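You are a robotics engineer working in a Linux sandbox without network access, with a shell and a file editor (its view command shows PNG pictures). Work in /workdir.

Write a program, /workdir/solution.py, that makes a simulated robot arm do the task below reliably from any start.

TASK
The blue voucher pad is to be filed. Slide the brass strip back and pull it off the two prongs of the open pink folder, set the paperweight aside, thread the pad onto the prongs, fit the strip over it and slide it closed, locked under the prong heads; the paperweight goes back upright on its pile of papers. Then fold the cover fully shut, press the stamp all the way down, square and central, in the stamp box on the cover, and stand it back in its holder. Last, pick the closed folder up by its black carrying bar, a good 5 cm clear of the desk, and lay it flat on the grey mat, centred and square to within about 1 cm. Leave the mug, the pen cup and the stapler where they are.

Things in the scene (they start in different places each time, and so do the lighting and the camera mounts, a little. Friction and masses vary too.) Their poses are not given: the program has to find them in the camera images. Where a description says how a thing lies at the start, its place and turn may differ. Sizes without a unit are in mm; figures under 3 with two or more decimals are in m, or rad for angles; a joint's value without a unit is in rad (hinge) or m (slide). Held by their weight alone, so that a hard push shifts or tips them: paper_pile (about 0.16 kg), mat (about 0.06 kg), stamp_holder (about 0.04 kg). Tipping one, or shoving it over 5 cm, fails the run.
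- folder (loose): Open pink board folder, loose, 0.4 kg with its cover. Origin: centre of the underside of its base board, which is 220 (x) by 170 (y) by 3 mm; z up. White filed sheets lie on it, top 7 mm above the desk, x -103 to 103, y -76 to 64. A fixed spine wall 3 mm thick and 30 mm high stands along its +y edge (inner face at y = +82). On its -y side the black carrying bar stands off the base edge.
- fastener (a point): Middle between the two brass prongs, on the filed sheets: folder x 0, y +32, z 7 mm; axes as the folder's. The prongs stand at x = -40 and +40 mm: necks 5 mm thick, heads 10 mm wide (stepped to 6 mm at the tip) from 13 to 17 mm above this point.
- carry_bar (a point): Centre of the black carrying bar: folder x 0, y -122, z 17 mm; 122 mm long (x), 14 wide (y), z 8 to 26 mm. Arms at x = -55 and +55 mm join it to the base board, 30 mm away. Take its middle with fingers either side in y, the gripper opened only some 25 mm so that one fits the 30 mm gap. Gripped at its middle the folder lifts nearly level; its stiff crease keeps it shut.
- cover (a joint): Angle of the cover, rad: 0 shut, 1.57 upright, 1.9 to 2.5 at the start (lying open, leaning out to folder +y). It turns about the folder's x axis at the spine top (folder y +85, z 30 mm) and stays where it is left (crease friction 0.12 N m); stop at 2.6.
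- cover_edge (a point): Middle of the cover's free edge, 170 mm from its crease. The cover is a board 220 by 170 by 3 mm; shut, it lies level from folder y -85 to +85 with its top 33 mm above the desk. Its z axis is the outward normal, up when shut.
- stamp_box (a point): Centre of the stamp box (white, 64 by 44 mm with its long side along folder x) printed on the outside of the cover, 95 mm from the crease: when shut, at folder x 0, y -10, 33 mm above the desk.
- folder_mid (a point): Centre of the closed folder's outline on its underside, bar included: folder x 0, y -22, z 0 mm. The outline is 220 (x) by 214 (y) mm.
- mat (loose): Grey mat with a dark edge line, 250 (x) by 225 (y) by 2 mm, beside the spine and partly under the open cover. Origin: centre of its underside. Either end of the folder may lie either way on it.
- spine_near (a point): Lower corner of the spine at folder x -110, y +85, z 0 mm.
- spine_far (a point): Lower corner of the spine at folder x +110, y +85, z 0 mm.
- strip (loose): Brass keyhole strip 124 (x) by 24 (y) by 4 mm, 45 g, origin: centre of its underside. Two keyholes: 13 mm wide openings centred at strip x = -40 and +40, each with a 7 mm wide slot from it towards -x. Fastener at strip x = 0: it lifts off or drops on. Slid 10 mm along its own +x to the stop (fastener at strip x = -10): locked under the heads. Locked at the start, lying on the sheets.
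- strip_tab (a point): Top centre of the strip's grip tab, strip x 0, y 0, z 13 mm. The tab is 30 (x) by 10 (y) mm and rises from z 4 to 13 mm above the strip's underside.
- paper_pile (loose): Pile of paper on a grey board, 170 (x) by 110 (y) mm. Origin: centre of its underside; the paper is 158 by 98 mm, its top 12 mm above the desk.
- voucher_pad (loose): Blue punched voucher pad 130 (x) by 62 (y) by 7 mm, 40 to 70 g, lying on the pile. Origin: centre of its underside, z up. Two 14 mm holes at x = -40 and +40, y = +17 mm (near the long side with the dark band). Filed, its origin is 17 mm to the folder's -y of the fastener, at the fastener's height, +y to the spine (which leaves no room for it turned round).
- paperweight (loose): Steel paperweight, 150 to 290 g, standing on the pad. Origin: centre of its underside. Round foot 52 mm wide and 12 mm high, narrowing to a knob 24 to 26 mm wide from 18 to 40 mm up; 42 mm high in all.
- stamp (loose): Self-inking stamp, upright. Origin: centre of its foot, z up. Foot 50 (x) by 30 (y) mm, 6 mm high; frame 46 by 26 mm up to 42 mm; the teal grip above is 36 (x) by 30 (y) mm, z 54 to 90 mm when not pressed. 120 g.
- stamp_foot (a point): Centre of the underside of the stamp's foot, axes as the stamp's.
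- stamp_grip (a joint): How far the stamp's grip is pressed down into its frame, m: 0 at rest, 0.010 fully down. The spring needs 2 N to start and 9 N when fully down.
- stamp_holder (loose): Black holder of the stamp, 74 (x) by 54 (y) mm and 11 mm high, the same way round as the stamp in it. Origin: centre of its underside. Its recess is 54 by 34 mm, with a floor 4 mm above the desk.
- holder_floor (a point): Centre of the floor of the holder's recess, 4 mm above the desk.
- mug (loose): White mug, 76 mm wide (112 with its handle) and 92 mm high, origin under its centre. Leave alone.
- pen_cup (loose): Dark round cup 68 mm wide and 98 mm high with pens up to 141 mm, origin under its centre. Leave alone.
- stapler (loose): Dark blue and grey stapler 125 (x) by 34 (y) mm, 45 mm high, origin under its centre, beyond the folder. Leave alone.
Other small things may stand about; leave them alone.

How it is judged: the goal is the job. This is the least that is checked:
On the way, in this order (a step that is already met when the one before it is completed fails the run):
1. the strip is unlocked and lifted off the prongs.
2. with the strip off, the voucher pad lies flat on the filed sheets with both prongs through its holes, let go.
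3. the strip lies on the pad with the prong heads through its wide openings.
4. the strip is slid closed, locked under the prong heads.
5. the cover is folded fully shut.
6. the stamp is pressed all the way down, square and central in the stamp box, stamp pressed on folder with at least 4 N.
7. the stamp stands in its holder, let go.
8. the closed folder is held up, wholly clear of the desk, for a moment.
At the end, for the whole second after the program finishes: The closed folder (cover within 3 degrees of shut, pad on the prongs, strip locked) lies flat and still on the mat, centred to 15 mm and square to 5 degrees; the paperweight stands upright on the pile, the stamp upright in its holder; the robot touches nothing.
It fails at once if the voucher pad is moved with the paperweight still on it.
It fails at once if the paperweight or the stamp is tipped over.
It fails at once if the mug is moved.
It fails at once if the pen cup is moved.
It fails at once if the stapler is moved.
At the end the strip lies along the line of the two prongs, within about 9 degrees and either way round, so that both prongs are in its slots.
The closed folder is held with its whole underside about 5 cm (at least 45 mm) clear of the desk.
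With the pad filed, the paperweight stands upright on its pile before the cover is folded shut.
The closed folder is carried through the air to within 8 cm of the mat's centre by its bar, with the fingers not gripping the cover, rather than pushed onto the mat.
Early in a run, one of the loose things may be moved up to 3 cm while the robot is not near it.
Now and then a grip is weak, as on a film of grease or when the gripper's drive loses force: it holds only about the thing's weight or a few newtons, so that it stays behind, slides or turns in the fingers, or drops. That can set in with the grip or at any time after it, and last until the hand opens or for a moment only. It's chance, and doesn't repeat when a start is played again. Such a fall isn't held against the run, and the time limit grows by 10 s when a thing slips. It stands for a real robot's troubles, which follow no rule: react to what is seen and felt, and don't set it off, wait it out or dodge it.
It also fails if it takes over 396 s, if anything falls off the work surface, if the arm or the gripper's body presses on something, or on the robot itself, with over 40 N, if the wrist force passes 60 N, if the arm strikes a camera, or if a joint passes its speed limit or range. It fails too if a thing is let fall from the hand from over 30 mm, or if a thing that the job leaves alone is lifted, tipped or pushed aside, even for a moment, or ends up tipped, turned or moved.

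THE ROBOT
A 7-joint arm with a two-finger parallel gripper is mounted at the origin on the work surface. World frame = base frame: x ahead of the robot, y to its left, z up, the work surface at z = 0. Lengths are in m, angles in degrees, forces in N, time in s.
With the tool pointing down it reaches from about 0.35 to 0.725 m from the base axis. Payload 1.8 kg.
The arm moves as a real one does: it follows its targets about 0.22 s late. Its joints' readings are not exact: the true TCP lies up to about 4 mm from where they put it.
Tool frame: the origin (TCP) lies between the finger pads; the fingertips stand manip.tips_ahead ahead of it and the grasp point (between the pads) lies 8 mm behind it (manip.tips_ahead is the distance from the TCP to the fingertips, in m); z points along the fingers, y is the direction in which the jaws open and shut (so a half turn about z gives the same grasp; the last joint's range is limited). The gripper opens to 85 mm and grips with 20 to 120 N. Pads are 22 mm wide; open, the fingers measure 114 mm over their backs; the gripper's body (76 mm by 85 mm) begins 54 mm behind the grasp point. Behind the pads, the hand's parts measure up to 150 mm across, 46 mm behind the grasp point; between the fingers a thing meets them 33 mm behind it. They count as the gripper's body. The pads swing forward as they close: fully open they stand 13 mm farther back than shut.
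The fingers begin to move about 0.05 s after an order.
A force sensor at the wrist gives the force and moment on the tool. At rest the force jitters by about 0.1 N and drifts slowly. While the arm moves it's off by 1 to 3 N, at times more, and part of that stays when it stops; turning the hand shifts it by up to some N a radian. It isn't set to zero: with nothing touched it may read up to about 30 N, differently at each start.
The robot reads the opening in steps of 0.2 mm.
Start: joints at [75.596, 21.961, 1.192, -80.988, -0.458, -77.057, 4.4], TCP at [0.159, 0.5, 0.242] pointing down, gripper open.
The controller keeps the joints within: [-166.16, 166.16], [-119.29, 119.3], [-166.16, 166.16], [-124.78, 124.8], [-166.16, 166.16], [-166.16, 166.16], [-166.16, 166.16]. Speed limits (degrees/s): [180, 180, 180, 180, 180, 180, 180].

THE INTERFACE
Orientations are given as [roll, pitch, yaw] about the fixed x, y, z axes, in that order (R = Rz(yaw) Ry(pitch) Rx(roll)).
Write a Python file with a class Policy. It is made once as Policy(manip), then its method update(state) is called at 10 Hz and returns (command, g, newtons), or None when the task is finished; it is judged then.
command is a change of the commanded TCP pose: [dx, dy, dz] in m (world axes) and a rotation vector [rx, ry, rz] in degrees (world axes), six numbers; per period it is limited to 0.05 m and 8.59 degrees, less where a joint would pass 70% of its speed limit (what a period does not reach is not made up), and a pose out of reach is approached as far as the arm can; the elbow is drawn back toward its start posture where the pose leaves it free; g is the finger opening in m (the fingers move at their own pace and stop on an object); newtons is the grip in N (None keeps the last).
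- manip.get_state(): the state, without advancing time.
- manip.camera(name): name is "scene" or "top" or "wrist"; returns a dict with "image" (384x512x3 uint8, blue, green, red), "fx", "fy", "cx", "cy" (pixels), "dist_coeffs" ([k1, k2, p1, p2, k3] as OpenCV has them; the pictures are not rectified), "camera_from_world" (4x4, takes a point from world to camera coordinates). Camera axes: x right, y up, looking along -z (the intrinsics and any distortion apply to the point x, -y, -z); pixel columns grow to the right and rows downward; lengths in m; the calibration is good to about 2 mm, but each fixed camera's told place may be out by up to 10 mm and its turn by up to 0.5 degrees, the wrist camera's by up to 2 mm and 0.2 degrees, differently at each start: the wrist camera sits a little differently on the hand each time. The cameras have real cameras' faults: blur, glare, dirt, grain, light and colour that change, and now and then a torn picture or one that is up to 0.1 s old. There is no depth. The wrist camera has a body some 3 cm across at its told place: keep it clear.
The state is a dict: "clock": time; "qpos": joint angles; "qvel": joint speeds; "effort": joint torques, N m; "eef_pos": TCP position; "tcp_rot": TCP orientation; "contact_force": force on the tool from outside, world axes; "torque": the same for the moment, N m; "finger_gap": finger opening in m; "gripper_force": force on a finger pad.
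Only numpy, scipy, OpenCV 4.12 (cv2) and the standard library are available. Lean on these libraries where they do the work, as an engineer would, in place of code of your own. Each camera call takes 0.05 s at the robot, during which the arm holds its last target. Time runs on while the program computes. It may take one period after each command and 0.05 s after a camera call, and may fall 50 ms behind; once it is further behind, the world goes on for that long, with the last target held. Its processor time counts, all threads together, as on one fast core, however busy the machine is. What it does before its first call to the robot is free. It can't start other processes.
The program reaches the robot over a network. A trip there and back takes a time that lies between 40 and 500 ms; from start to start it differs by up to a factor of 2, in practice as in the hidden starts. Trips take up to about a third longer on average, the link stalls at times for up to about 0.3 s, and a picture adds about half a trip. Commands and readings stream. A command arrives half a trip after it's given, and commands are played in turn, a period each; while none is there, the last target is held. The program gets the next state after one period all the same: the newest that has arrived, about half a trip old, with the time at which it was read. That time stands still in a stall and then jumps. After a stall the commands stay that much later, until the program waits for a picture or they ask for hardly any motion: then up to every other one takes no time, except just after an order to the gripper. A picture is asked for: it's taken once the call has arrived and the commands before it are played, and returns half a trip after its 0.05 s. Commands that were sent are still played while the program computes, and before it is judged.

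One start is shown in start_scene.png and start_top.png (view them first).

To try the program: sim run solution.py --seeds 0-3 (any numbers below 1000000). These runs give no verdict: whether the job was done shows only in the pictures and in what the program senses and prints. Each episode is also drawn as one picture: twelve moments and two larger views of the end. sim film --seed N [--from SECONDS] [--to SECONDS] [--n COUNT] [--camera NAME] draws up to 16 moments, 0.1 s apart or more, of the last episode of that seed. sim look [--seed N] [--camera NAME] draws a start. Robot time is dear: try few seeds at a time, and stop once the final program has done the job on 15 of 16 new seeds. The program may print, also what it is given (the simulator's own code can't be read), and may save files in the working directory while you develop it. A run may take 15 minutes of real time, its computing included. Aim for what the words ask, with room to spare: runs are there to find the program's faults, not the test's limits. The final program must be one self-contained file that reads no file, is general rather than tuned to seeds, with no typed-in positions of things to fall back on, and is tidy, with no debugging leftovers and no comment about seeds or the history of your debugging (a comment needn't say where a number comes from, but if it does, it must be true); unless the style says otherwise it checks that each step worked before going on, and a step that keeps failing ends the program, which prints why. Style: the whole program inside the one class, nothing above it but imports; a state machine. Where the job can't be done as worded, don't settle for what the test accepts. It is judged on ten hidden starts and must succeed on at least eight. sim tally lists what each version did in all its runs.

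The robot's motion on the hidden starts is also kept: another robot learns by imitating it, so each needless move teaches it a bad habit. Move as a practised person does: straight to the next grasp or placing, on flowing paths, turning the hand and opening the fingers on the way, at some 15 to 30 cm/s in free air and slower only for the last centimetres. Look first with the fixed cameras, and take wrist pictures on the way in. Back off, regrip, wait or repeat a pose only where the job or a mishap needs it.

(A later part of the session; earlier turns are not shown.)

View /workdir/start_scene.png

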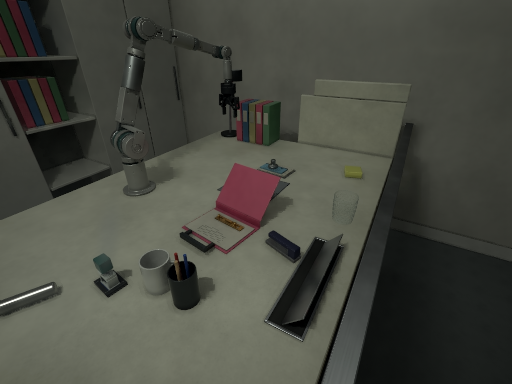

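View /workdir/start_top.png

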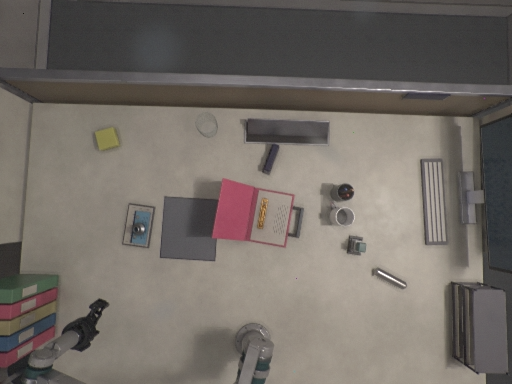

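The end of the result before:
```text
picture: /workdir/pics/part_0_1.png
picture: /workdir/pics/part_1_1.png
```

View /workdir/pics/part_0_1.png

View /workdir/pics/part_1_1.png

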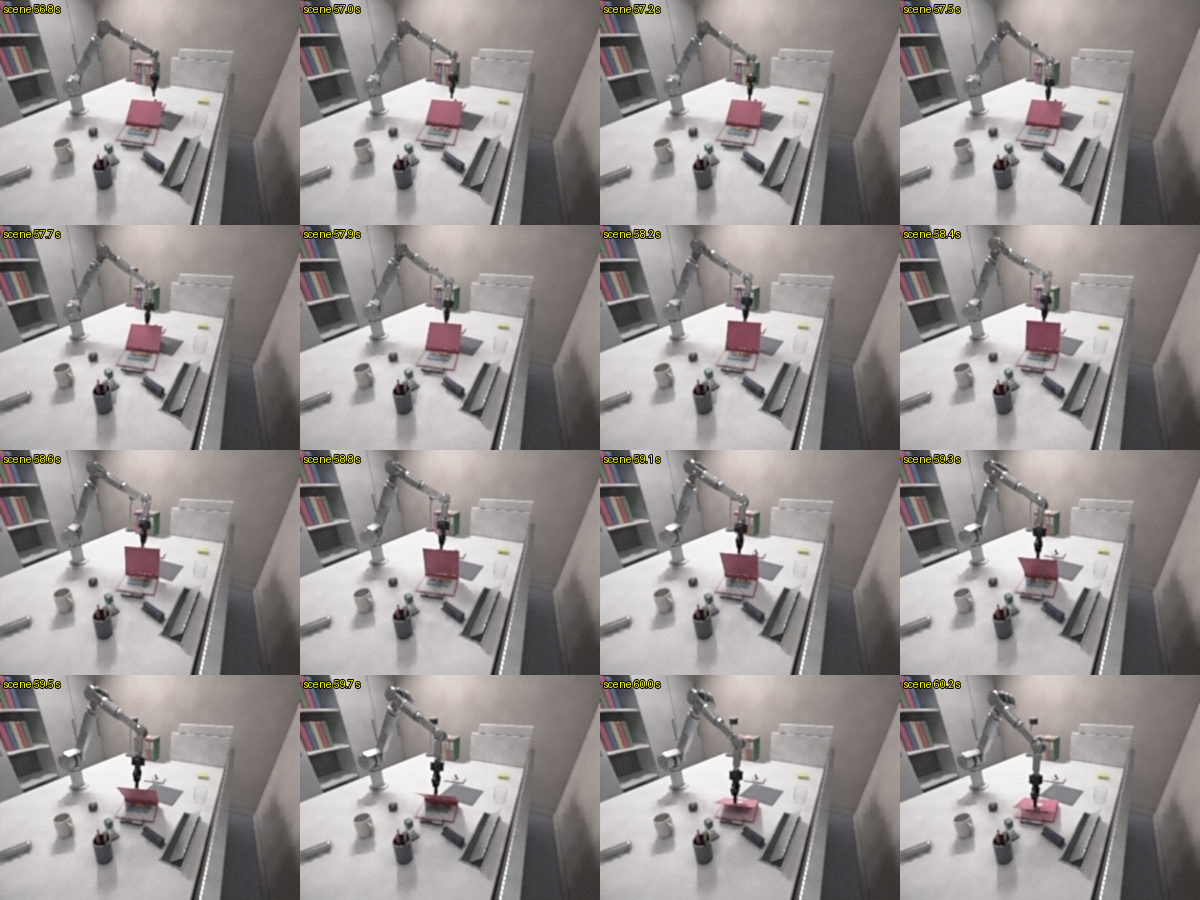

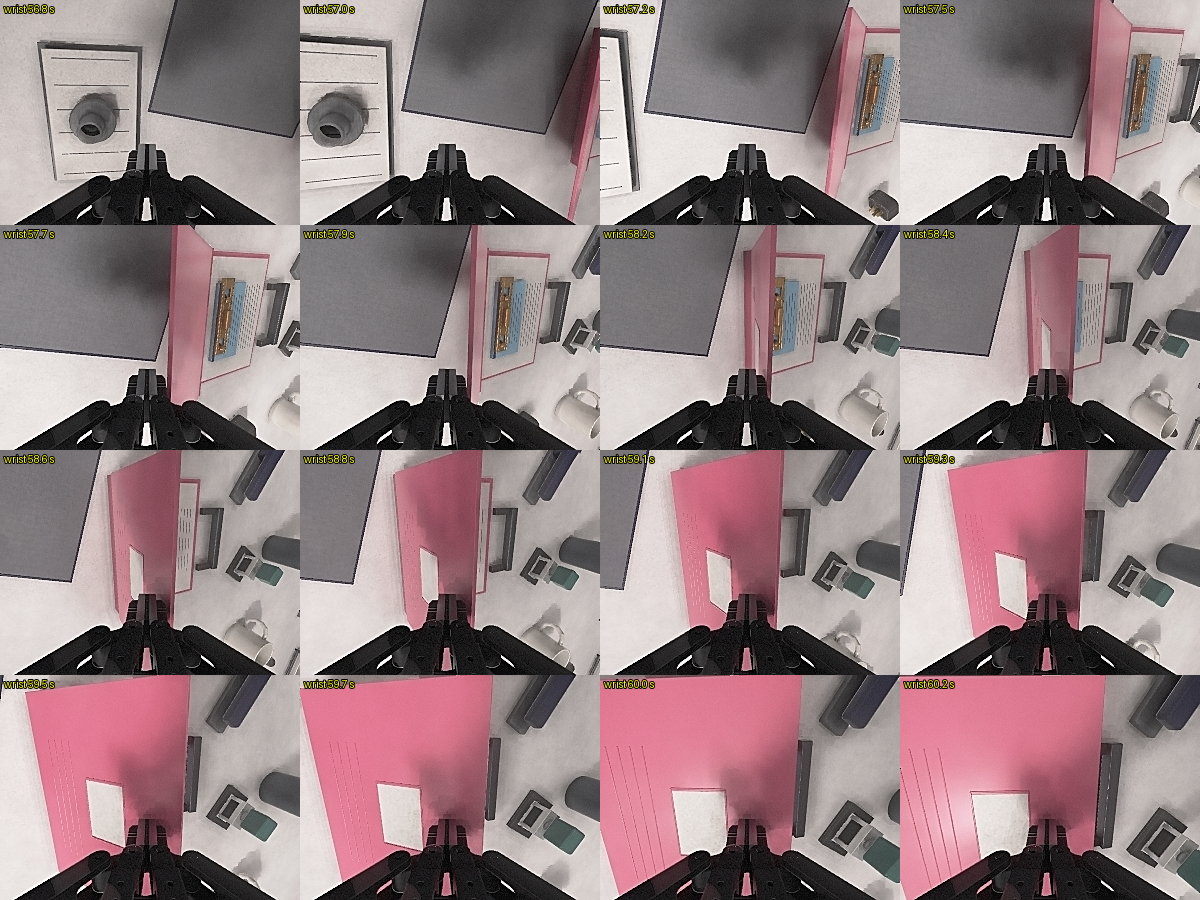

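```bash
cd /workdir; cat > dev/t8.py <<'E'
from util import *
sys.path.insert(0,'.')
from solution import Policy
from types import SimpleNamespace as NS
p=Policy(NS(tips_ahead=.011))
R={r:pickle.load(open('data/run_%s.pkl'%r,'rb'))[1] for r in ('218302348','218301752')}
def get(r,i,k):
    r=R[r][i];v=p.develop(r['shot']);n,g,q,ql,fr,cl=r['fits'][k];p.place_camera(v,fr);v.clear=np.unpackbits(cl).reshape(384,512);return v,q
box,ring,line=p.box,p.ring,p.line
def pad(w,wn,wh):
    return np.vstack([box((-.065,.065),(-.031,.031),.007,p.BLUE,w,"S",.005),box((-.065,.065),(-.031,.024),.007,p.BLUE,w,"EW",.004),box((-.065,.065),(-.031,.031),.007,p.DARK,wn,"N",.005)]+[ring(x,.017,.007,.007,p.BLUE,wh,12,hole=True) for x in (-.04,.04)])
ims=[]
for a in (('218301752',4,0),('218301752',6,2),('218302348',10,0),('218302348',15,0),('218302348',14,0),('218302348',11,0),('218301752',5,0)):
    v,q=get(*a)
    print(a,[ (mm(z)[:3].round(1).tolist(),round(ql,2)) for z,ql in (p.fit(v,pad(*w),q,[.01,.01,.01,.1,0,0]) for w in ((.007,.007,.007),(0,0,0),(0,.007,0)))])
def crop(v,o,q,c,w=100):
    im=canvas(v,5);draw(p,im,v,o,q,5);c=p.project(v,p.at(q,c));x,y=int(c[0]*5),int(c[1]*5);return cv2.getRectSubPix(im,(680,900),(x,y))
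A=p.ANY
stamp=np.vstack([box((-.025,.025),(-.015,.015),.006,A,.006,"E",.003),box((.012,.025),(-.015,.015),.006,A,.006,"NS"),box((-.023,.023),(-.013,.013),.042,A,0,"E",.003),
  box((-.018,.018),(-.015,.015),.054,A,0,"E",.003),box((-.0165,.018),(-.0145,.0145),.088,p.DARK,0,"NSW",.003)])
for a in (('218301752',15,0),('218301752',27,0),('218301752',18,0)):
    v,q=get(*a);q=q.copy();q[3]+=np.pi
    print(mm(q));q,ql=p.fit(v,stamp,q,[.003,.001,.0001,.03,0,0]);print(mm(q),ql)
    ims.append(crop(v,stamp,q,[0,0,.05]))
v,q=get('218301752',28,2);q=p.level([.54434,-.28025,0],np.radians(-19));ink=box((-.024,.024),(-.014,.014),.004,p.BLUE)
ims.append(crop(v,np.vstack([ink,p.outlines['holder']]),q,[0,0,0]))
v,_=get('218301752',18,0);ims.append(crop(v,np.vstack([ink,p.outlines['holder']]),q,[0,0,0]))
v,_=get('218301752',13,0);ims.append(crop(v,np.vstack([stamp+np.eye(13)[2]*.004,p.outlines['holder']]),q,[0,0,.04]))
sheet(ims,3,'pics/m1.png')
E
python3 dev/t8.py
```

View /workdir/pics/m1.png

```text
('218301752', 4, 0) [([457.5, 365.8, 10.5], 0.86), ([458.1, 365.9, 11.1], 0.92), ([458.1, 365.9, 11.1], 0.92)]
('218301752', 6, 2) [([547.2, -24.7, 3.5], 0.86), ([548.7, -26.6, 7.9], 0.9), ([548.7, -26.6, 7.9], 0.9)]
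('218302348', 10, 0) [([523.3, 453.8, 10.0], 0.95), ([523.8, 454.0, 10.5], 0.98), ([523.8, 454.0, 10.5], 0.98)]
('218302348', 15, 0) [([488.0, 90.6, -2.0], 0.95), ([488.4, 90.6, -1.6], 0.98), ([488.4, 90.6, -1.6], 0.98)]
('218302348', 14, 0) [([487.0, 90.8, -2.9], 0.98), ([487.4, 90.7, -2.5], 1.0), ([487.4, 90.7, -2.5], 1.0)]
('218302348', 11, 0) [([-3.8, -0.1, -8.1], 0.84), ([-2.7, -0.2, -8.0], 0.86), ([-2.7, -0.2, -8.0], 0.86)]
('218301752', 5, 0) [([-4.1, -0.0, -8.2], 0.87), ([-2.9, -0.1, -7.8], 0.79), ([-2.9, -0.1, -7.8], 0.79)]
[ -0.21  -0.   -73.41 360.     0.26  -0.05]
[  0.48   0.8  -73.41 359.91   0.26  -0.05] 0.5471698113207547
[  0.26   0.   -73.58 360.    -0.02  -0.02]
[ -0.97   0.53 -73.59 360.24  -0.02  -0.02] 0.5660377358490566
[557.64 -50.31  32.94  15.62   0.01   0.01]
[555.71 -50.45  32.94  17.02   0.01   0.01] 0.8533333333333334
```

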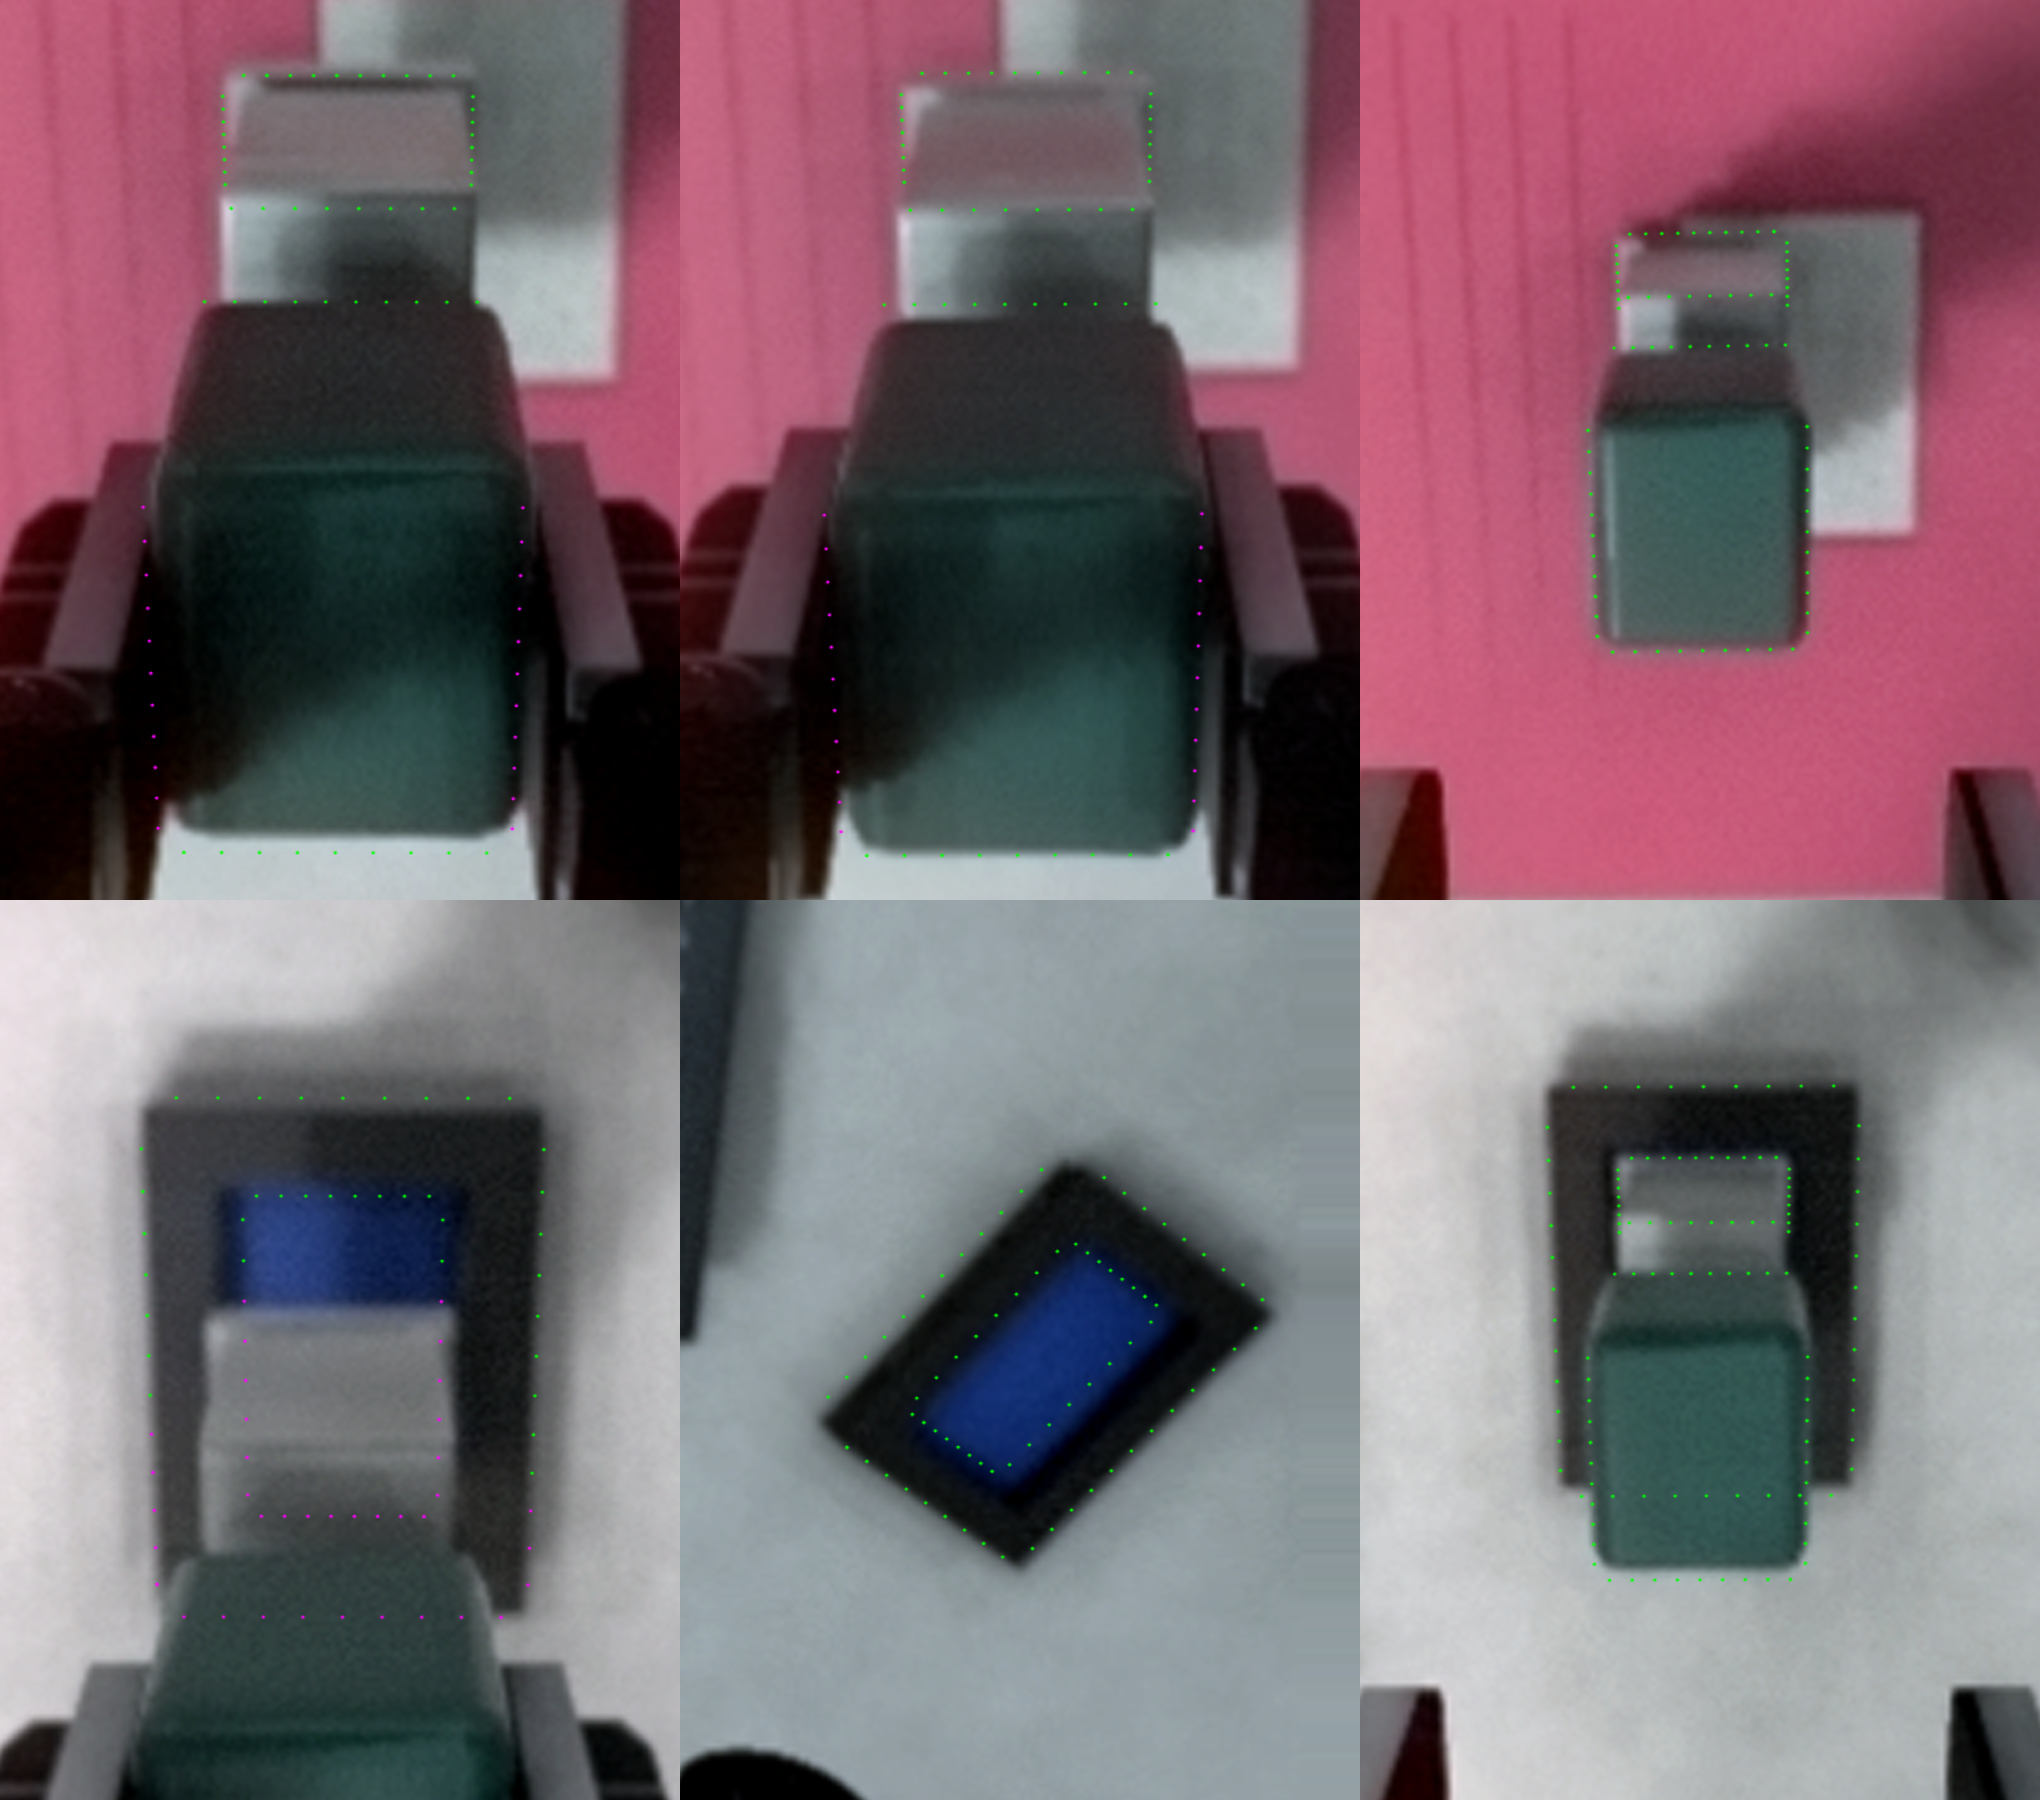

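```bash
cd /workdir; cat > dev/ed.py <<'E'
class Ed:
    def __init__(s): s.t=open('/workdir/solution.py').read()
    def r(s,a,b):
        assert s.t.count(a)==1,(s.t.count(a),a); s.t=s.t.replace(a,b)
    def m(s,name,new):
        import re
        a=s.t.index('    def %s('%name); m=re.search(r'\n(?=    (def |@|# ====))',s.t[a+5:]); b=a+5+m.end() if m else len(s.t)
        s.t=s.t[:a]+(new.strip('\n')+'\n\n' if new else '')+s.t[b:]
    def w(s): open('/workdir/solution.py','w').write(s.t.rstrip()+'\n')
E
cat > dev/e1.py <<'E'
from ed import Ed
e=Ed()
e.m('survey','''
    def survey(self):
        """Calibrate the wrist camera and find the folder and the pile from above."""
        if self.mount is None:
            self.hand = self.actual.copy()
            self.calibrate_wrist()
        yield from self.hold(1)
        yield from self.observe(self.see_start, "top")
        self.trim()
        return "take strip"
''')
e.m('free_strip','''
    def free_strip(self):
        """Slide the wide openings under the prong heads and lift the strip off."""
        folder = self.poses["folder"]
        spot = self.relative(folder, self.carried())
        under = self.hand - [*self.turn(folder)[:, 0] * spot[0], 0, 0, 0] + .005 * self.UP
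        yield from self.move((under, .022), (under + .002 * self.UP, .006), (under + .012 * self.UP, .025),
                             (under + .023 * self.UP, self.SLOW), blend=.3)
        yield from self.observe(self.see_fastener)
        self.require(self.poses["folder"][2] < folder[2] + .004, "the strip has caught on a prong")
        return "park strip"
''')
e.m('lock_strip','''
    def lock_strip(self):
        """Slide the strip to its stop under the prong heads."""
        def strip_spot():
            return self.relative(self.poses["folder"], self.compose(self.actual, self.held))

        def slid():
            return strip_spot()[0] * np.cos(strip_spot()[3])

        yield from self.hold(2)
        for _ in range(3):
            stop = self.strip_pose([.0112 * np.cos(strip_spot()[3]), .032, .0148])
            yield from self.move((self.hand_for(stop), .022), blend=.3)
            yield from self.settle(.001)
            yield from self.observe(self.see_fastener, touching=True)
            if slid() > .009:
                break
        self.require(slid() > .009 and self.on_prongs(strip_spot()), "the strip is not locked")
        yield from self.release()
        return "take weight"
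''')
e.m('shut_cover','''
    def shut_cover(self):
        """Push the cover round its crease with the shut fingers, and press it home."""
        self.wanted = None
        yield from self.observe(self.see_desk, "top")
        folder = self.poses["folder"]
        angles = np.linspace(self.cover + .22, .03, 20)
        for lean in np.radians([30, 22, 15, 8, 0]):
            arc = [self.push_pose(angle, lean) for angle in angles]
            if all(self.reachable(pose) for pose in arc):
                break
        entry = arc[0] + [*self.turn(folder) @ [0, .025, .02], 0, 0, 0]
        outside = self.relative(folder, self.hand)[1] > self.relative(folder, arc[0])[1]
        yield from self.travel(entry, 0.0, then=[(pose, .13) for pose in arc[:-1]] + [(arc[-1], .05)],
                               avoid_cover=not outside)
        self.tare = self.wrench.copy()
        shut = self.push_pose(0, lean)
        free = yield from self.creep(shut - .005 * self.UP, .01, 4, lead=.005)
        self.require(not free and self.actual[2] < shut[2] + .004, "the cover is not felt to shut")
        self.cover = 0.0
        return "take stamp"
''')
e.m('press_stamp','''
    def press_stamp(self):
        """Stand the stamp in the box on the cover and press until it is felt to bottom."""
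        def in_box():
            return self.aligned(self.compose(self.poses["folder"], self.level([0, -.01, .033])), self.carried())

        yield from self.carry_stamp(in_box())
        yield from self.observe(self.see_stamp_over_cover)
        standing = self.hand_for(in_box())
        yield from self.move((standing + .01 * self.UP, self.SLOW), (standing - .009 * self.UP, .03), blend=.3)
        free = yield from self.creep(standing - .0125 * self.UP, .02, 14, lead=.008, wait=False)
        if free:
            free = yield from self.creep(standing - .02 * self.UP, .0035, 14, lead=.007)
        self.require(not free, "the stamp slides in the fingers")
        self.require(self.actual[2] < standing[2] - .006, "the stamp stopped short")
        self.stamped = True
        return "return stamp"
''')
e.m('take_folder','''
    def take_folder(self):
        """Grip the carrying bar and hold the folder up clear of the desk."""
        self.wanted = "folder"
        folder = self.poses["folder"]
        over = self.level(self.at(folder, [0, -.09, .17]), self.facing(folder))
        yield from self.travel(over, self.GRASPS["folder"].opening)
        yield from self.observe(self.see_bar)
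        grasp = self.bar_grasp()
        yield from self.move((grasp + .135 * self.UP, self.MEDIUM), (grasp + .035 * self.UP, self.MEDIUM),
                             (grasp, self.SLOW))
        yield from self.grip("folder")
        yield from self.move((self.hand + .015 * self.UP, self.SLOW), (self.hand + .085 * self.UP, self.MEDIUM))
        yield from self.settle(.008)
        self.require(self.folder_hangs(), "the folder does not hang level in the fingers")
        return "lay folder"
''')
e.m('lay_folder','''
    def lay_folder(self):
        """Carry the folder to the mat, lay it down, and see that it lies centred and square."""
        goal = self.hand_for(self.on_mat())
        over = self.at_height(goal, self.hand[2])
        unturned = self.hand + .25 * (over - self.hand) * [1, 1, 0, 0, 0, 0]
        yield from self.move((unturned, .2), (over, .2), (goal + .04 * self.UP, .1), (goal + .016 * self.UP, .05))
        yield from self.creep(goal, .025, 4, lead=.007)
        yield from self.release()
        yield from self.move((self.hand + .03 * self.UP, .1), (self.hand + .13 * self.UP, .2))
        yield from self.observe(self.see_result)
        error = self.relative(self.on_mat(), self.poses["folder"])
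        self.require(np.hypot(*error[:2]) < .008 and abs(error[3]) < np.radians(3), "the folder lies off centre")
        return "done"
''')
e.m('search','''
    def search(self):
        """Look from high up for a thing that is not where it was expected."""
        name = self.wanted
        guess = self.poses[name]
        yield from self.travel(self.level([*guess[:2], .24], self.hand[3]), self.GRASPS[name].opening)
        view = yield from self.look()
        if name == "weight":
            pose = self.locate(view, name, self.level([*guess[:2], .01]), .12, least=.4)
        elif name == "stamp":
            pose = self.discover(view, "stamp grip", self.TEAL, .012, self.surface(guess), top=.11)
        else:
            pose = self.discover(view, name, *((self.BLUE, .025) if name == "pad" else (self.BRASS, .012)), .01, depth=.01)
        self.poses[name] = pose if name == "pad" else self.aligned(pose, guess)
        self.unsure.add(name)
        return "take " + name
''')
e.r('''        self.require(abs(gap - grasp.width) < .003, f"the fingers closed to {gap * 1000:.0f} mm on the {name}")
''','''        self.require(-.0045 < gap - grasp.width < .002, f"the fingers closed to {gap * 1000:.0f} mm on the {name}")
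        self.held_gap = gap
''')
e.r('''self.GRASPS[self.wanted].width - .004:''','''self.held_gap - .004:''')
e.r('''        self.hand = None            # commanded''','''        self.held_gap = None        # the opening with which it was gripped
        self.hand = None            # commanded''')
e.r('''        self.syncs = 0
''','''        self.trims = 0
        self.mat_spot = None        # the mat's pose in the frame of the shut folder
''')
e.r('''            yield from self.creep(goal, .025, 5)
''','''            if (yield from self.creep(goal + (depth - .008) * self.UP, .025, 5, wait=False)):
                yield from self.creep(goal, .025, 5, lead=.009)
''')
e.r("goal + (depth - .008) * self.UP","goal + max(depth - .008, .001) * self.UP")
e.r("goal = self.hand_for(seat()) + .0003 * self.UP","goal = self.hand_for(seat()) + .0004 * self.UP")
e.m('push_pose','''
    def push_pose(self, angle, lean):
        """Hand pose with the shut fingertips on the outside of the cover, near its edge.

        They rub outward on the way up and inward on the way down, which holds the folder back.
        """
        radial, normal = np.array([0, -np.cos(angle), np.sin(angle)]), np.array([0, np.sin(angle), np.cos(angle)])
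        roll = -lean * np.interp(angle, (0, 1.9), (.4, 1))
        radius = np.interp(angle, (.25, 1.5, 1.75, 2.7), (.125, .157, .157, .14))
        stand_off = .003 + .008 * np.sin(min(abs(angle + roll), np.pi / 2))
        tip = np.array([0, .085, .03]) + radius * radial + stand_off * normal
        frame = self.compose(self.poses["folder"], np.array([*tip, 0, 0, roll]))
        return self.outward(self.compose(frame, self.level([0, 0, self.tips(0)])))

    def folder_hangs(self):
        """Whether the wrist feels the folder's whole weight, and its moment about the bar."""
        load = self.wrench - self.tare
        moment = -load[3:] @ self.turn(self.carried())[:, 0]
        return moment > .33 and self.state["finger_gap"] < self.held_gap + .002
''')
e.r('''                pose = self.aligned(pose, self.level(pose[:3], self.facing(folder)))
''','')
e.r('''                pose = self.compose(folder, np.array([*centre, 0, pitch, 0]))''','''                pose = self.outward(self.compose(folder, np.array([*centre, 0, pitch, 0])))''')
e.r("self.reachable(pose + .145 * self.UP) and self.reachable(at_mat + .15 * self.UP)","self.reachable(pose + .135 * self.UP) and self.reachable(at_mat + .13 * self.UP)")
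e.r('''    def unwound(self, pose):''','''    def outward(self, pose):
        """A pose, or the same turned half round, whichever heads away from the robot."""
        return self.aligned(pose, self.level(pose[:3], self.facing(pose)))

    def unwound(self, pose):''')
e.r("abs(spot[3]) < .13 and spot[2] < .0105","abs(spot[3]) < .13 and .003 < spot[2] < .0105")
e.r('''        """Flow through (pose, speed) legs with rounded corners; a leg that goes nowhere lasts `speed` s.

        The fingers take the opening `gap` after the first leg.
        """''','''        """Flow through (pose, speed) legs with rounded corners, taking the opening `gap` after the first."""''')
e.r("times.append(times[-1] + (duration if change.any() or len(poses) == 2 else speed) + 1e-6)","times.append(times[-1] + duration + 1e-6)")
e.r("clock = np.arange(-blend, times[-1] + blend + self.PERIOD + .01, .01)","clock = np.arange(-blend, times[-1] + blend + self.PERIOD, .01)")
e.m('creep','''
    def creep(self, goal, speed, limit, lead=.006, wait=True):
        """Go down to a goal, never more than `lead` below the measured height; False if a force stops it."""
        start, goal = self.unwound(self.hand), self.unwound(goal)
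        length, done, waited = start[2] - goal[2], 0.0, 0
        while waited < 10:
            if self.wrench[2] - self.tare[2] > limit:
                return False
            reached = start[2] - self.actual[2]
            if done >= length and (reached > length - .0015 or not wait):
                break
            step = np.clip(min(length, reached + lead) - done, 0, speed * self.PERIOD)
            done, waited = done + step + 1e-9, 0 if step > 1e-5 else waited + 1
            yield from self.command(start + (goal - start) * min(1.0, done / length))
        return True

    def settle(self, tolerance):
        """Wait, for a second at most, until the hand is measured to have arrived."""
        for _ in range(10):
            if np.linalg.norm(self.actual[:3] - self.hand[:3]) < tolerance:
                break
            yield from self.hold(1)

    def trim(self):
        """With the hand at rest in free air: zero the force, and correct the account of the commanded pose."""
        self.sense(self.manip.get_state())
        self.tare = self.wrench.copy()
        error = self.unwound(self.actual) - self.unwound(self.hand)
        self.trims = 1 if np.linalg.norm(error[:3]) > .004 else self.trims + 1
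        self.hand = self.hand + error / min(self.trims, 6)
''')
e.m('look','''
    def look(self):
        """Wrist picture with the hand at rest."""
        yield from self.hold(3)
        view = self.develop(self.manip.camera("wrist"))
        self.sense(self.manip.get_state())
        hand = view.frame @ np.linalg.inv(self.told_mount)
        self.place_camera(view, hand @ self.mount)
        view.hand = self.pose_of(hand[:3, 3], hand[:3, :3])
        return self.masked(view, *[self.at(view.hand, solid) for solid in self.hand_solids(self.state["finger_gap"])])
''')
e.m('observe','''
    def observe(self, measure, camera="wrist", touching=False):
        """Apply a measurement to a fresh picture, taking another if it does not work out."""
        for tries_left in (2, 1, 0):
            view = (yield from self.look()) if camera == "wrist" else self.develop(self.manip.camera(camera))
            try:
                result = measure(view)
                break
            except self.Trouble:
                if not tries_left:
                    raise
        if camera == "wrist" and not touching:
            self.trim()
        return result

    def see_start(self, view):
        folder = self.find_open_folder(view)
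        self.cover = self.find_cover(view, folder, 1.8)
        view = self.masked(view, self.folder_solid(folder))
        pad = self.discover(view, "pad", self.BLUE, .025, .012)
        pile = self.locate(view, "pile", self.level([*pad[:2], 0], pad[3]), .03, .3, step=.003, least=.35)
        self.aside = self.free_place(view, pile)
        strip = self.compose(folder, self.level([0, .032, .007]))
        self.poses.update(folder=folder, strip=strip, pile=pile, pad=pad, weight=pad + .007 * self.UP)
''')
e.m('see_held','''
    def see_held(self, view, spread):
        """Update the held thing's pose in the hand, where it can shift and turn only along the jaws."""
        outline, local = self.outlines[self.wanted], SimpleNamespace(**vars(view))
        self.place_camera(local, self.mount)
        held, quality = self.fit(local, outline, self.held, spread)
        if quality < .7:
            drops = np.arange(-.021, .013, .003) if self.wanted == "stamp" else [0]
            slips = [self.compose(np.array([0, 0, 0, 0, pitch, 0]), self.held + drop * self.UP)
                     for drop in drops for pitch in np.arange(-6, 7) * .05]
            guess = self.scan(local, outline, slips, (.008, 0), .001)[0]
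            slipped = self.fit(local, outline, guess, [.002, .0001, .001, .001, .03, 0])
            if slipped[1] > quality + .15:
                held, quality = slipped
                print(f"{self.state['clock']:.1f} s: the {self.wanted} has shifted in the fingers")
        self.require(quality > .45, f"the {self.wanted} is not where it should be in the fingers")
        self.held = held
        return self.compose(view.hand, held)
''')
e.r("[.004, .0003, .002, .003, .03, 0] if pad","[.004, .0002, .001, .002, .01, 0] if pad")
e.r("self.cover = self.find_cover(view, seen)","self.cover = self.find_cover(view, seen, .5 if \"stamp\" in self.poses else 1.8)")
e.r('self.discover(view, "stamp in holder", self.TEAL','self.discover(view, "stamp from above", self.TEAL')
e.r('''        self.poses["stamp"] = self.poses["holder"] + .004 * self.UP

''','''        self.poses["holder"] = self.outward(self.poses["holder"])
        self.poses["stamp"] = self.poses["holder"] + .004 * self.UP

''')
e.m('see_stamp','''
    def see_stamp(self, view):
        if "stamp" in self.unsure:
            self.poses["stamp"] = self.at_height(self.outward(self.poses["stamp"]), self.surface(self.poses["stamp"]))
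            self.see(view, "stamp", .04, .3, step=.002)
        else:
            self.poses["stamp"] = self.see(view, "holder", .045, .3, "stamp in holder", step=.002) + .004 * self.UP
''')
e.m('see_mat','''
    def see_mat(self, view):
        """From above: that the cover is shut, and where the mat lies relative to the folder."""
        folder, outline = self.poses["folder"], self.outlines["mat"]
        seen = self.locate(view, "shut folder", self.level([*folder[:2], 0], folder[3]), .05, .15, least=.6)
        view = self.masked(view, self.at(seen, self.corners((-.115, .115), (-.135, .088), (0, .033))))
        middle = self.level(self.at(seen, [0, .27, 0]))
        rough = self.scan(view, outline, self.turned(middle, self.ALL_TURNS[::2] / 2), .23, .01)[0]
        guess = self.scan(view, outline, self.turned(rough, np.add.outer([0, np.pi / 2], np.arange(-2, 3) * .04).ravel()),
                          .028, .004)[0]
        self.mat_spot = self.relative(seen, self.locate(view, "mat", guess, 0, least=.65))
        self.poses["mat"] = self.compose(folder, self.mat_spot)
''')
e.r("[.002, .0002, .004, .002, .05, 0], least=.3)","[.002, .0002, .0003, .002, .004, 0])")
e.m('see_stamp_over_holder','''
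    def see_stamp_over_holder(self, view):
        view = self.see_stamp_in_hand(view)
        pose, quality = self.fit(view, self.outlines["holder"], self.poses["holder"], [.002, .002, 0, .02, 0, 0], (5, 3, 3))
        if quality > .6:
            self.poses["holder"] = pose
        else:
            self.see(view, "holder", .02, .2, step=.002)
''')
e.r('self.outlines["pen cup"], self.poses["pen cup"], .01, [0], .002)','self.outlines["pen cup"], [self.poses["pen cup"]], .01, .002)')
e.m('see_held_folder','')
e.r('''self.scan(view, self.outlines["open folder"], self.level([*pink[:2], 0]), .19,
                          self.ALL_TURNS[::2] / 2, .009)[0]''','''self.scan(view, self.outlines["open folder"], self.turned(self.level([*pink[:2], 0]), self.ALL_TURNS[::2] / 2),
                          .19, .009)[0]''')
e.r("def find_cover(self, view, folder):","def find_cover(self, view, folder, least):")
e.r("np.arange(0, 2.65, .025)","np.arange(least, 2.62, .025)")
e.r("guess = self.scan(view, shape, guess, radius, np.linspace(-swing, swing, 2 * count + 1), step)[0]","guess = self.scan(view, shape, self.turned(guess, np.linspace(-swing, swing, 2 * count + 1)), radius, step)[0]")
e.r('''        turn = .1 if swing or outline in ("strip", "pad", "open folder", "holder") else 0
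''','''        turn = 0 if outline in ("weight", "pen cup") else .1
''')
e.r("self.scan(view, self.outlines[outline], self.level([*point[:2], z]), 1.8 * size, self.ALL_TURNS, .004)","self.scan(view, self.outlines[outline], self.turned(self.level([*point[:2], z]), self.ALL_TURNS), 1.8 * size, .004)")
e.r("[0], 0, .1, depth)","[0], 0, depth=depth)")
e.r('''    def scan(self, view, outline, guess, radius, turns, step):
        """Best pose, and its score, on a grid of shifts and turns around a guess."""''','''    def scan(self, view, outline, guesses, radius, step):
        """Best pose, and its score, on a grid of shifts around each of the guesses."""''')
e.r("np.linalg.norm(view.eye - guess[:3]))\n        image","np.linalg.norm(view.eye - guesses[0][:3]))\n        image")
e.r('''        ticks = np.arange(-round(radius / step), round(radius / step) + 1) * step
        shifts = self.corners(ticks, ticks, [0.0])
''','''        counts = np.round(np.broadcast_to(radius, 2) / step)
        shifts = self.corners(*[np.arange(-count, count + 1) * step for count in counts], [0.0])
''')
e.r('''        best, best_score = guess, -np.inf
        for turn in turns:
            pose = guess + [0, 0, 0, turn, 0, 0]
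''','''        best, best_score = None, -np.inf
        for pose in guesses:
''')
e.r('''    @staticmethod
    def at_height(''','''    @staticmethod
    def turned(pose, turns):
        return [pose + [0, 0, 0, turn, 0, 0] for turn in turns]

    @staticmethod
    def at_height(''')
e.r('''return np.array([(a, b, c) for a in x for b in y for c in z])''','''return np.stack(np.meshgrid(x, y, z, indexing="ij"), axis=-1).reshape(-1, 3)''')
# bloom
e.r('''"""Offset in pixels from each outline point to the nearest strong edge, and its strength."""''','''"""For each outline point: pixels to the nearest strong edge, its strength, and +-1 as it is bright inside."""''')
e.r("return steps[1 + pick] + .5 * fraction, peaks[rows, pick]","return steps[1 + pick] + .5 * fraction, peaks[rows, pick], np.tanh(-slopes[rows, 1 + pick].mean(axis=1) / .08)")
e.r("offset, strength = self.edges(","offset, strength, bright = self.edges(")
e.r('''            prior, change = (guess - pose)[free] / spread[free], np.zeros(len(free))
''','''            slopes = np.column_stack([slopes, .4 * bright])
            prior, change = np.append((guess - pose)[free] / spread[free], 0), np.zeros(len(free) + 1)
''')
e.r("np.eye(len(free)),","np.eye(len(change)),")
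e.r("pose[free] += change * spread[free]","pose[free] += change[:-1] * spread[free]")
e.r("        Returns the pose and the share","        One more unknown takes up how far bright areas bleed into dark ones.\n        Returns the pose and the share")
e.r("self.BLUE, .007, 12, hole=True","self.BLUE, 0, 12, hole=True")
e.r('''.007, self.BLUE, .007, "S"''','''.007, self.BLUE, 0, "S"''');e.r('''.007, self.BLUE, .007, "EW"''','''.007, self.BLUE, 0, "EW"''');e.r('''self.DARK, .007, "N"''','''self.DARK, 0, "N"''')
e.r('''        holder = box((-.037, .037), (-.027, .027), .011, self.DARK, .011)
''','''        holder = box((-.037, .037), (-.027, .027), .011, self.DARK)
        grip = box((-.017, .017), (-.0145, .0145), .088, self.TEAL, step=.003)
        stamp = np.vstack([  # as seen from its +x side
            box((.012, .025), (-.015, .015), .006, self.ANY, 0, "NSE"),
            box((-.023, .023), (-.013, .013), .042, self.ANY, 0, "E"),
            box((-.018, .0165), (-.013, .013), .054, self.DARK, 0, "E"),
            box((-.0165, .018), (-.0145, .0145), .088, self.TEAL, 0, "NSW", .003)])
        in_recess = .004 * np.eye(13)[2]
''')
a=e.t.index('            "stamp": box(');b=e.t.index('            "mat": box(')
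e.t=e.t[:a]+'''            "stamp": stamp,
            "stamp grip": grip,
            "holder": holder,
            "stamp in holder": np.vstack([box((-.037, .037), (-.027, .027), .011, self.DARK, 0, "NSE"), stamp + in_recess]),
            "stamp from above": np.vstack([holder, grip + in_recess]),
'''+e.t[b:]
a=e.t.index('            "mug": np.vstack');b=e.t.index('            "pen cup": ring')
e.t=e.t[:a]+e.t[b:]
e.r('''                box((-.11, .11), (-.085, .085), .033, self.PINK, 0, "SEW", .008),
                box((-.11, .11), (-.085, .085), .033, self.PINK, .033, "N", .008),
''','''                box((-.11, .11), (-.085, .085), .033, self.PINK, step=.008),
''')
e.w()
E
python3 dev/e1.py
cat > dev/refit.py <<'E'
from util import *
sys.path.insert(0,'.')
from solution import Policy
from types import SimpleNamespace as NS
p=Policy(NS(tips_ahead=.011))
for r in sys.argv[1:]:
  for i,v_ in enumerate(pickle.load(open('data/run_%s.pkl'%r,'rb'))[1]):
    v=p.develop(v_['shot']);done=set()
    for n,g,q,ql,fr,cl in v_['fits']:
        if n not in p.outlines or ql<.3 and n!='stamp' or n in done or fr[2,3]>1: continue
        done.add(n)
        p.place_camera(v,fr);v.clear=np.unpackbits(cl).reshape(384,512);g=q.copy();S=[.01,.01,.005,.1,0,0]
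        local=abs(fr[0,3]-.083)<.005
        if local and n!='fingers':g=v_['held'].copy();S=[.004,.0002,.001 if n=='pad' else .0002,.002,.004,0]
        if n.startswith('stamp') :
            g[3]=p.wrap(g[3],np.pi)
            if not local:S[2]=0
        if n in('holder','weight'):S[2]=0
        q2,ql2=p.fit(v,p.outlines[n],g,S,(8,5,3,3))
        print(i,'%-16s %.2f %.2f'%(n,ql,ql2),mm(q)[:4],mm(q2)[:5])
E
python3 dev/refit.py 218302348 218301752 | head -64; sed -i "s/holder='stamp in holder',mug='mug'/holder='stamp from above'/; s/draw(p,im,v,p.outlines\['handle'\],p.poses\['mug'\],2,(0,0,255))/draw(p,im,v,np.vstack([p.ring(0,0,.092,.036,p.ANY),p.box((.042,.07),(-.005,.005),.075,p.ANY)]),p.poses['mug'],2,(0,0,255))/" dev/t7.py;  python3 dev/t7.py | grep -v bar
```

```text
0 fingers          1.00 1.00 [-0.66 -1.03  0.45  0.  ] [-0.77 -1.    0.22  0.1   0.  ]
2 open folder      0.96 0.96 [485.86  75.74  -0.22  -8.67] [485.83  75.72  -0.33  -8.68   0.  ]
2 strip            1.00 1.00 [501.05 104.72   6.78  -8.02] [501.19 104.64   7.26  -8.08   0.  ]
3 strip            1.00 1.00 [ -2.14   0.03 -17.15   0.01] [ -2.08   0.07 -17.14   0.02   0.09]
3 open folder      1.00 1.00 [486.21  75.52  -0.18  -8.66] [486.15  75.44  -0.32  -8.62   0.  ]
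7 weight           0.60 0.60 [516.43 473.22  10.     0.  ] [516.43 473.21  10.    -0.     0.  ]
8 weight           0.62 0.65 [511.5 476.4  10.    0. ] [511.36 476.33  10.     0.     0.  ]
9 pad              0.98 0.99 [522.47 454.36   8.34  14.45] [522.99 454.43   9.25  14.44   0.  ]
10 pad              0.95 0.98 [523.28 453.85   9.99  14.54] [523.71 454.03  10.52  14.51   0.38]
11 pad              0.84 0.87 [-3.77 -0.11 -8.17  0.04] [-2.94 -0.03 -7.8   0.04  0.34]
12 pad              0.80 0.87 [-3.71 -0.14 -8.12  0.07] [-2.65 -0.11 -7.95  0.07 -0.31]
13 pad              0.83 0.84 [-3.81 -0.14 -8.18  0.09] [-2.79 -0.12 -7.97  0.11 -0.32]
14 pad              0.98 0.99 [487.02  90.74  -2.78  -8.22] [487.27  90.9   -2.55  -8.29   0.  ]
15 pad              0.95 0.98 [487.99  90.62  -2.02  -8.22] [488.35  90.71  -1.65  -8.25   0.86]
17 open folder      0.34 0.35 [444.87  57.77  -0.31  -8.52] [444.9   58.65  -2.12  -8.51   0.  ]
19 strip            0.49 0.49 [ 495.96 -117.6     6.79  -98.87] [ 495.99 -117.48    6.77  -98.7     0.  ]
20 strip            0.42 0.42 [ 493.03 -140.3    10.57  -98.21] [ 492.99 -140.2    10.71  -98.23    0.  ]
21 strip            0.42 0.42 [ 492.97 -140.83   10.19  -98.23] [ 492.94 -140.67   10.2   -98.24    0.  ]
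22 strip            0.41 0.40 [ 495.44 -124.25   10.03   81.46] [ 495.5  -123.62    9.95   81.59    0.  ]
0 fingers          1.00 1.00 [-0.52  1.12 -0.05  0.  ] [-0.57  1.14 -0.16  0.06  0.  ]
2 open folder      0.97 0.97 [551.47 -43.28  -0.34  16.21] [551.47 -43.28  -0.33  16.21   0.  ]
2 strip            1.00 1.00 [552.16 -10.13   6.66  16.21] [552.05 -10.12   5.73  16.24   0.  ]
3 strip            1.00 1.00 [ -2.66   0.04 -17.45   0.01] [ -2.55   0.12 -17.44   0.02   0.17]
3 open folder      1.00 1.00 [551.99 -41.22  -0.14  16.  ] [552.   -41.26  -0.24  16.01   0.  ]
4 pad              0.87 0.92 [457.53 365.77  10.6   13.95] [458.02 365.95  11.18  13.89   0.  ]
4 pile             0.87 0.87 [461.97 375.02  -0.39   9.71] [461.96 375.02  -0.32   9.71   0.  ]
4 weight           0.63 0.58 [479.23 367.05  17.6   13.95] [479.09 367.02  17.6   13.95   0.  ]
5 pad              0.89 0.82 [-4.1  -0.05 -8.15 -0.05] [-3.07 -0.07 -7.7   0.01  0.37]
5 open folder      1.00 1.00 [552.12 -41.22  -0.15  15.97] [552.1  -41.27  -0.35  15.97   0.  ]
6 open folder      0.99 0.99 [552.02 -41.05   0.26  15.89] [552.02 -41.05   0.26  15.89   0.  ]
6 strip            1.00 1.00 [567.82 -96.     7.76  16.04] [567.54 -95.95   6.29  16.06   0.  ]
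6 pad              0.86 0.90 [547.2  -24.8    3.79  15.74] [548.7  -26.57   7.77  15.66   0.  ]
7 strip            1.00 1.00 [ -2.68   0.   -17.21   0.  ] [ -2.71   0.04 -17.21   0.01   0.07]
7 open folder      1.00 1.00 [551.99 -41.27  -0.07  16.02] [551.98 -41.32  -0.17  16.01   0.  ]
8 strip            1.00 1.00 [ -2.85   0.08 -17.21   0.02] [ -2.88   0.14 -17.22   0.03   0.08]
8 open folder      0.99 0.99 [552.24 -41.22  -0.08  15.98] [552.22 -41.28  -0.21  15.97   0.  ]
9 strip            1.00 1.00 [ -2.89   0.12 -17.21   0.03] [ -2.89   0.15 -17.21   0.04   0.08]
9 open folder      1.00 1.00 [552.27 -41.21  -0.06  15.98] [552.27 -41.24  -0.14  15.98   0.  ]
10 weight           0.67 0.60 [441.01 490.63   0.61  13.95] [440.76 490.7    0.61  13.94   0.11]
11 weight           0.57 0.60 [462.32 374.5   12.61   9.71] [462.07 374.54  12.61   9.67   0.14]
13 stamp in holder  0.67 0.95 [ 544.34 -280.25   -0.06  161.03] [ 545.89 -280.7    -0.06  -18.87    0.  ]
15 stamp            0.05 0.69 [ -0.21  -0.   -73.41 180.  ] [  2.21   0.07 -73.61   0.01   0.01]
16 stamp            0.05 0.67 [ -0.18  -0.   -73.47 180.  ] [  2.26   0.06 -73.61   0.01  -0.01]
17 stamp            0.05 0.65 [ -0.21  -0.   -73.41 180.  ] [  2.31   0.07 -73.61   0.01  -0.03]
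18 stamp            0.50 0.77 [ 557.64  -50.31   32.94 -164.38] [555.54 -50.05  32.94  16.58   0.01]
19 stamp            0.50 0.77 [ 557.68  -50.23   32.94 -164.22] [555.65 -49.96  32.94  16.55   0.01]
20 stamp            0.50 0.82 [ 557.7   -50.22   32.94 -164.05] [555.72 -50.01  32.94  17.07   0.01]
21 stamp            0.71 0.32 [540.7  -51.06  -0.02 -71.22] [539.92 -50.41  -0.02 -73.67   0.  ]
22 stamp            0.45 0.41 [559.89 -53.47  32.94 106.05] [559.41 -51.84  32.94 -76.16   0.  ]
23 stamp            0.45 0.41 [560.07 -53.46  32.94 105.87] [559.51 -51.75  32.94 -77.35   0.  ]
24 stamp            0.45 0.46 [559.9  -53.42  32.94 105.51] [559.64 -51.77  32.94 -76.75   0.  ]
25 stamp            0.62 0.54 [ 555.85  -45.51   18.35 -164.  ] [557.85 -43.66  18.35  17.35   0.  ]
26 stamp            0.52 0.86 [ 557.81  -50.21   32.94 -164.4 ] [555.88 -50.05  32.94  16.2    0.  ]
27 stamp            0.30 0.63 [  0.26   0.   -73.58 180.  ] [ -1.     0.02 -73.55   0.    -0.02]
27 shut folder      0.90 0.90 [556.21 -58.04  -0.39  16.75] [556.1  -57.97  -0.32  16.73   0.  ]
28 stamp            0.00 0.41 [  8.64   0.   -74.13 180.  ] [  8.41   0.09 -74.13   0.01  -0.85]
28 holder           1.00 1.00 [ 547.99 -281.38   -0.06  160.76] [ 549.46 -281.97   -0.06  160.86    0.  ]
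29 stamp            0.40 0.71 [  0.55   0.   -73.82 180.  ] [ -0.08   0.16 -73.83   0.02  -0.67]
29 holder           0.88 0.92 [ 550.89 -281.95   -0.06  161.26] [ 552.88 -282.64   -0.06  161.38    0.  ]
30 stamp            0.50 0.69 [  0.56   0.   -73.86 180.  ] [ -0.14   0.19 -73.81   0.03  -0.65]
30 holder           0.73 0.78 [ 549.58 -281.35   -0.06  161.05] [ 551.77 -282.15   -0.06  161.39    0.  ]
31 shut folder      0.77 0.78 [556.34 -58.8    1.75  16.65] [556.46 -58.85   1.84  16.61   0.  ]
31 pen cup          1.00 1.00 [ 602.02 -383.75   -0.06    0.06] [ 601.92 -384.28   -0.87    0.06    0.  ]
35 shut folder      0.77 0.78 [556.84 -59.12   1.52  16.49] [556.94 -59.15   1.55  16.46   0.01]
0 0.68 0.68 2.1999999999999984 [-0.15 -0.05  0.  ]
1 0.53 0.43 2.0749999999999993 [-0.15  0.    0.  ]
2 0.42 0.35 2.3999999999999977 [0.   0.12 0.  ]
3 0.42 0.41 2.2749999999999986 [-0.15  0.    0.  ]
4 0.41 0.36 2.349999999999998 [-0.05  0.12  0.  ]
5 0.39 0.39 1.9499999999999995 [-0.15 -0.05  0.  ]
6 0.43 0.41 2.3749999999999982 [-0.15  0.    0.  ]
7 0.56 0.42 1.9749999999999994 [-0.15  0.05  0.  ]
8 0.59 0.55 1.9749999999999994 [ 0.   -0.12  0.  ]
9 0.51 0.36 2.349999999999998 [ 0.   -0.12  0.  ]
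10 0.43 0.35 2.174999999999999 [-0.05 -0.12  0.  ]
11 0.41 0.39 2.4999999999999973 [-0.15  0.    0.  ]
12 0.39 0.42 2.4499999999999975 [ 0.   -0.12  0.  ]
13 0.39 0.37 2.0249999999999995 [-0.15 -0.05  0.  ]
14 0.39 0.37 2.3999999999999977 [-0.15  0.    0.  ]
15 0.38 0.36 2.424999999999998 [-0.05 -0.12  0.  ]
16 0.40 0.33 1.9499999999999995 [-0.05 -0.12  0.  ]
17 0.39 0.34 1.9249999999999996 [0.   0.12 0.  ]
18 0.39 0.33 2.174999999999999 [-0.15  0.05  0.  ]
19 0.48 0.42 2.0999999999999988 [ 0.   -0.12  0.  ]
```

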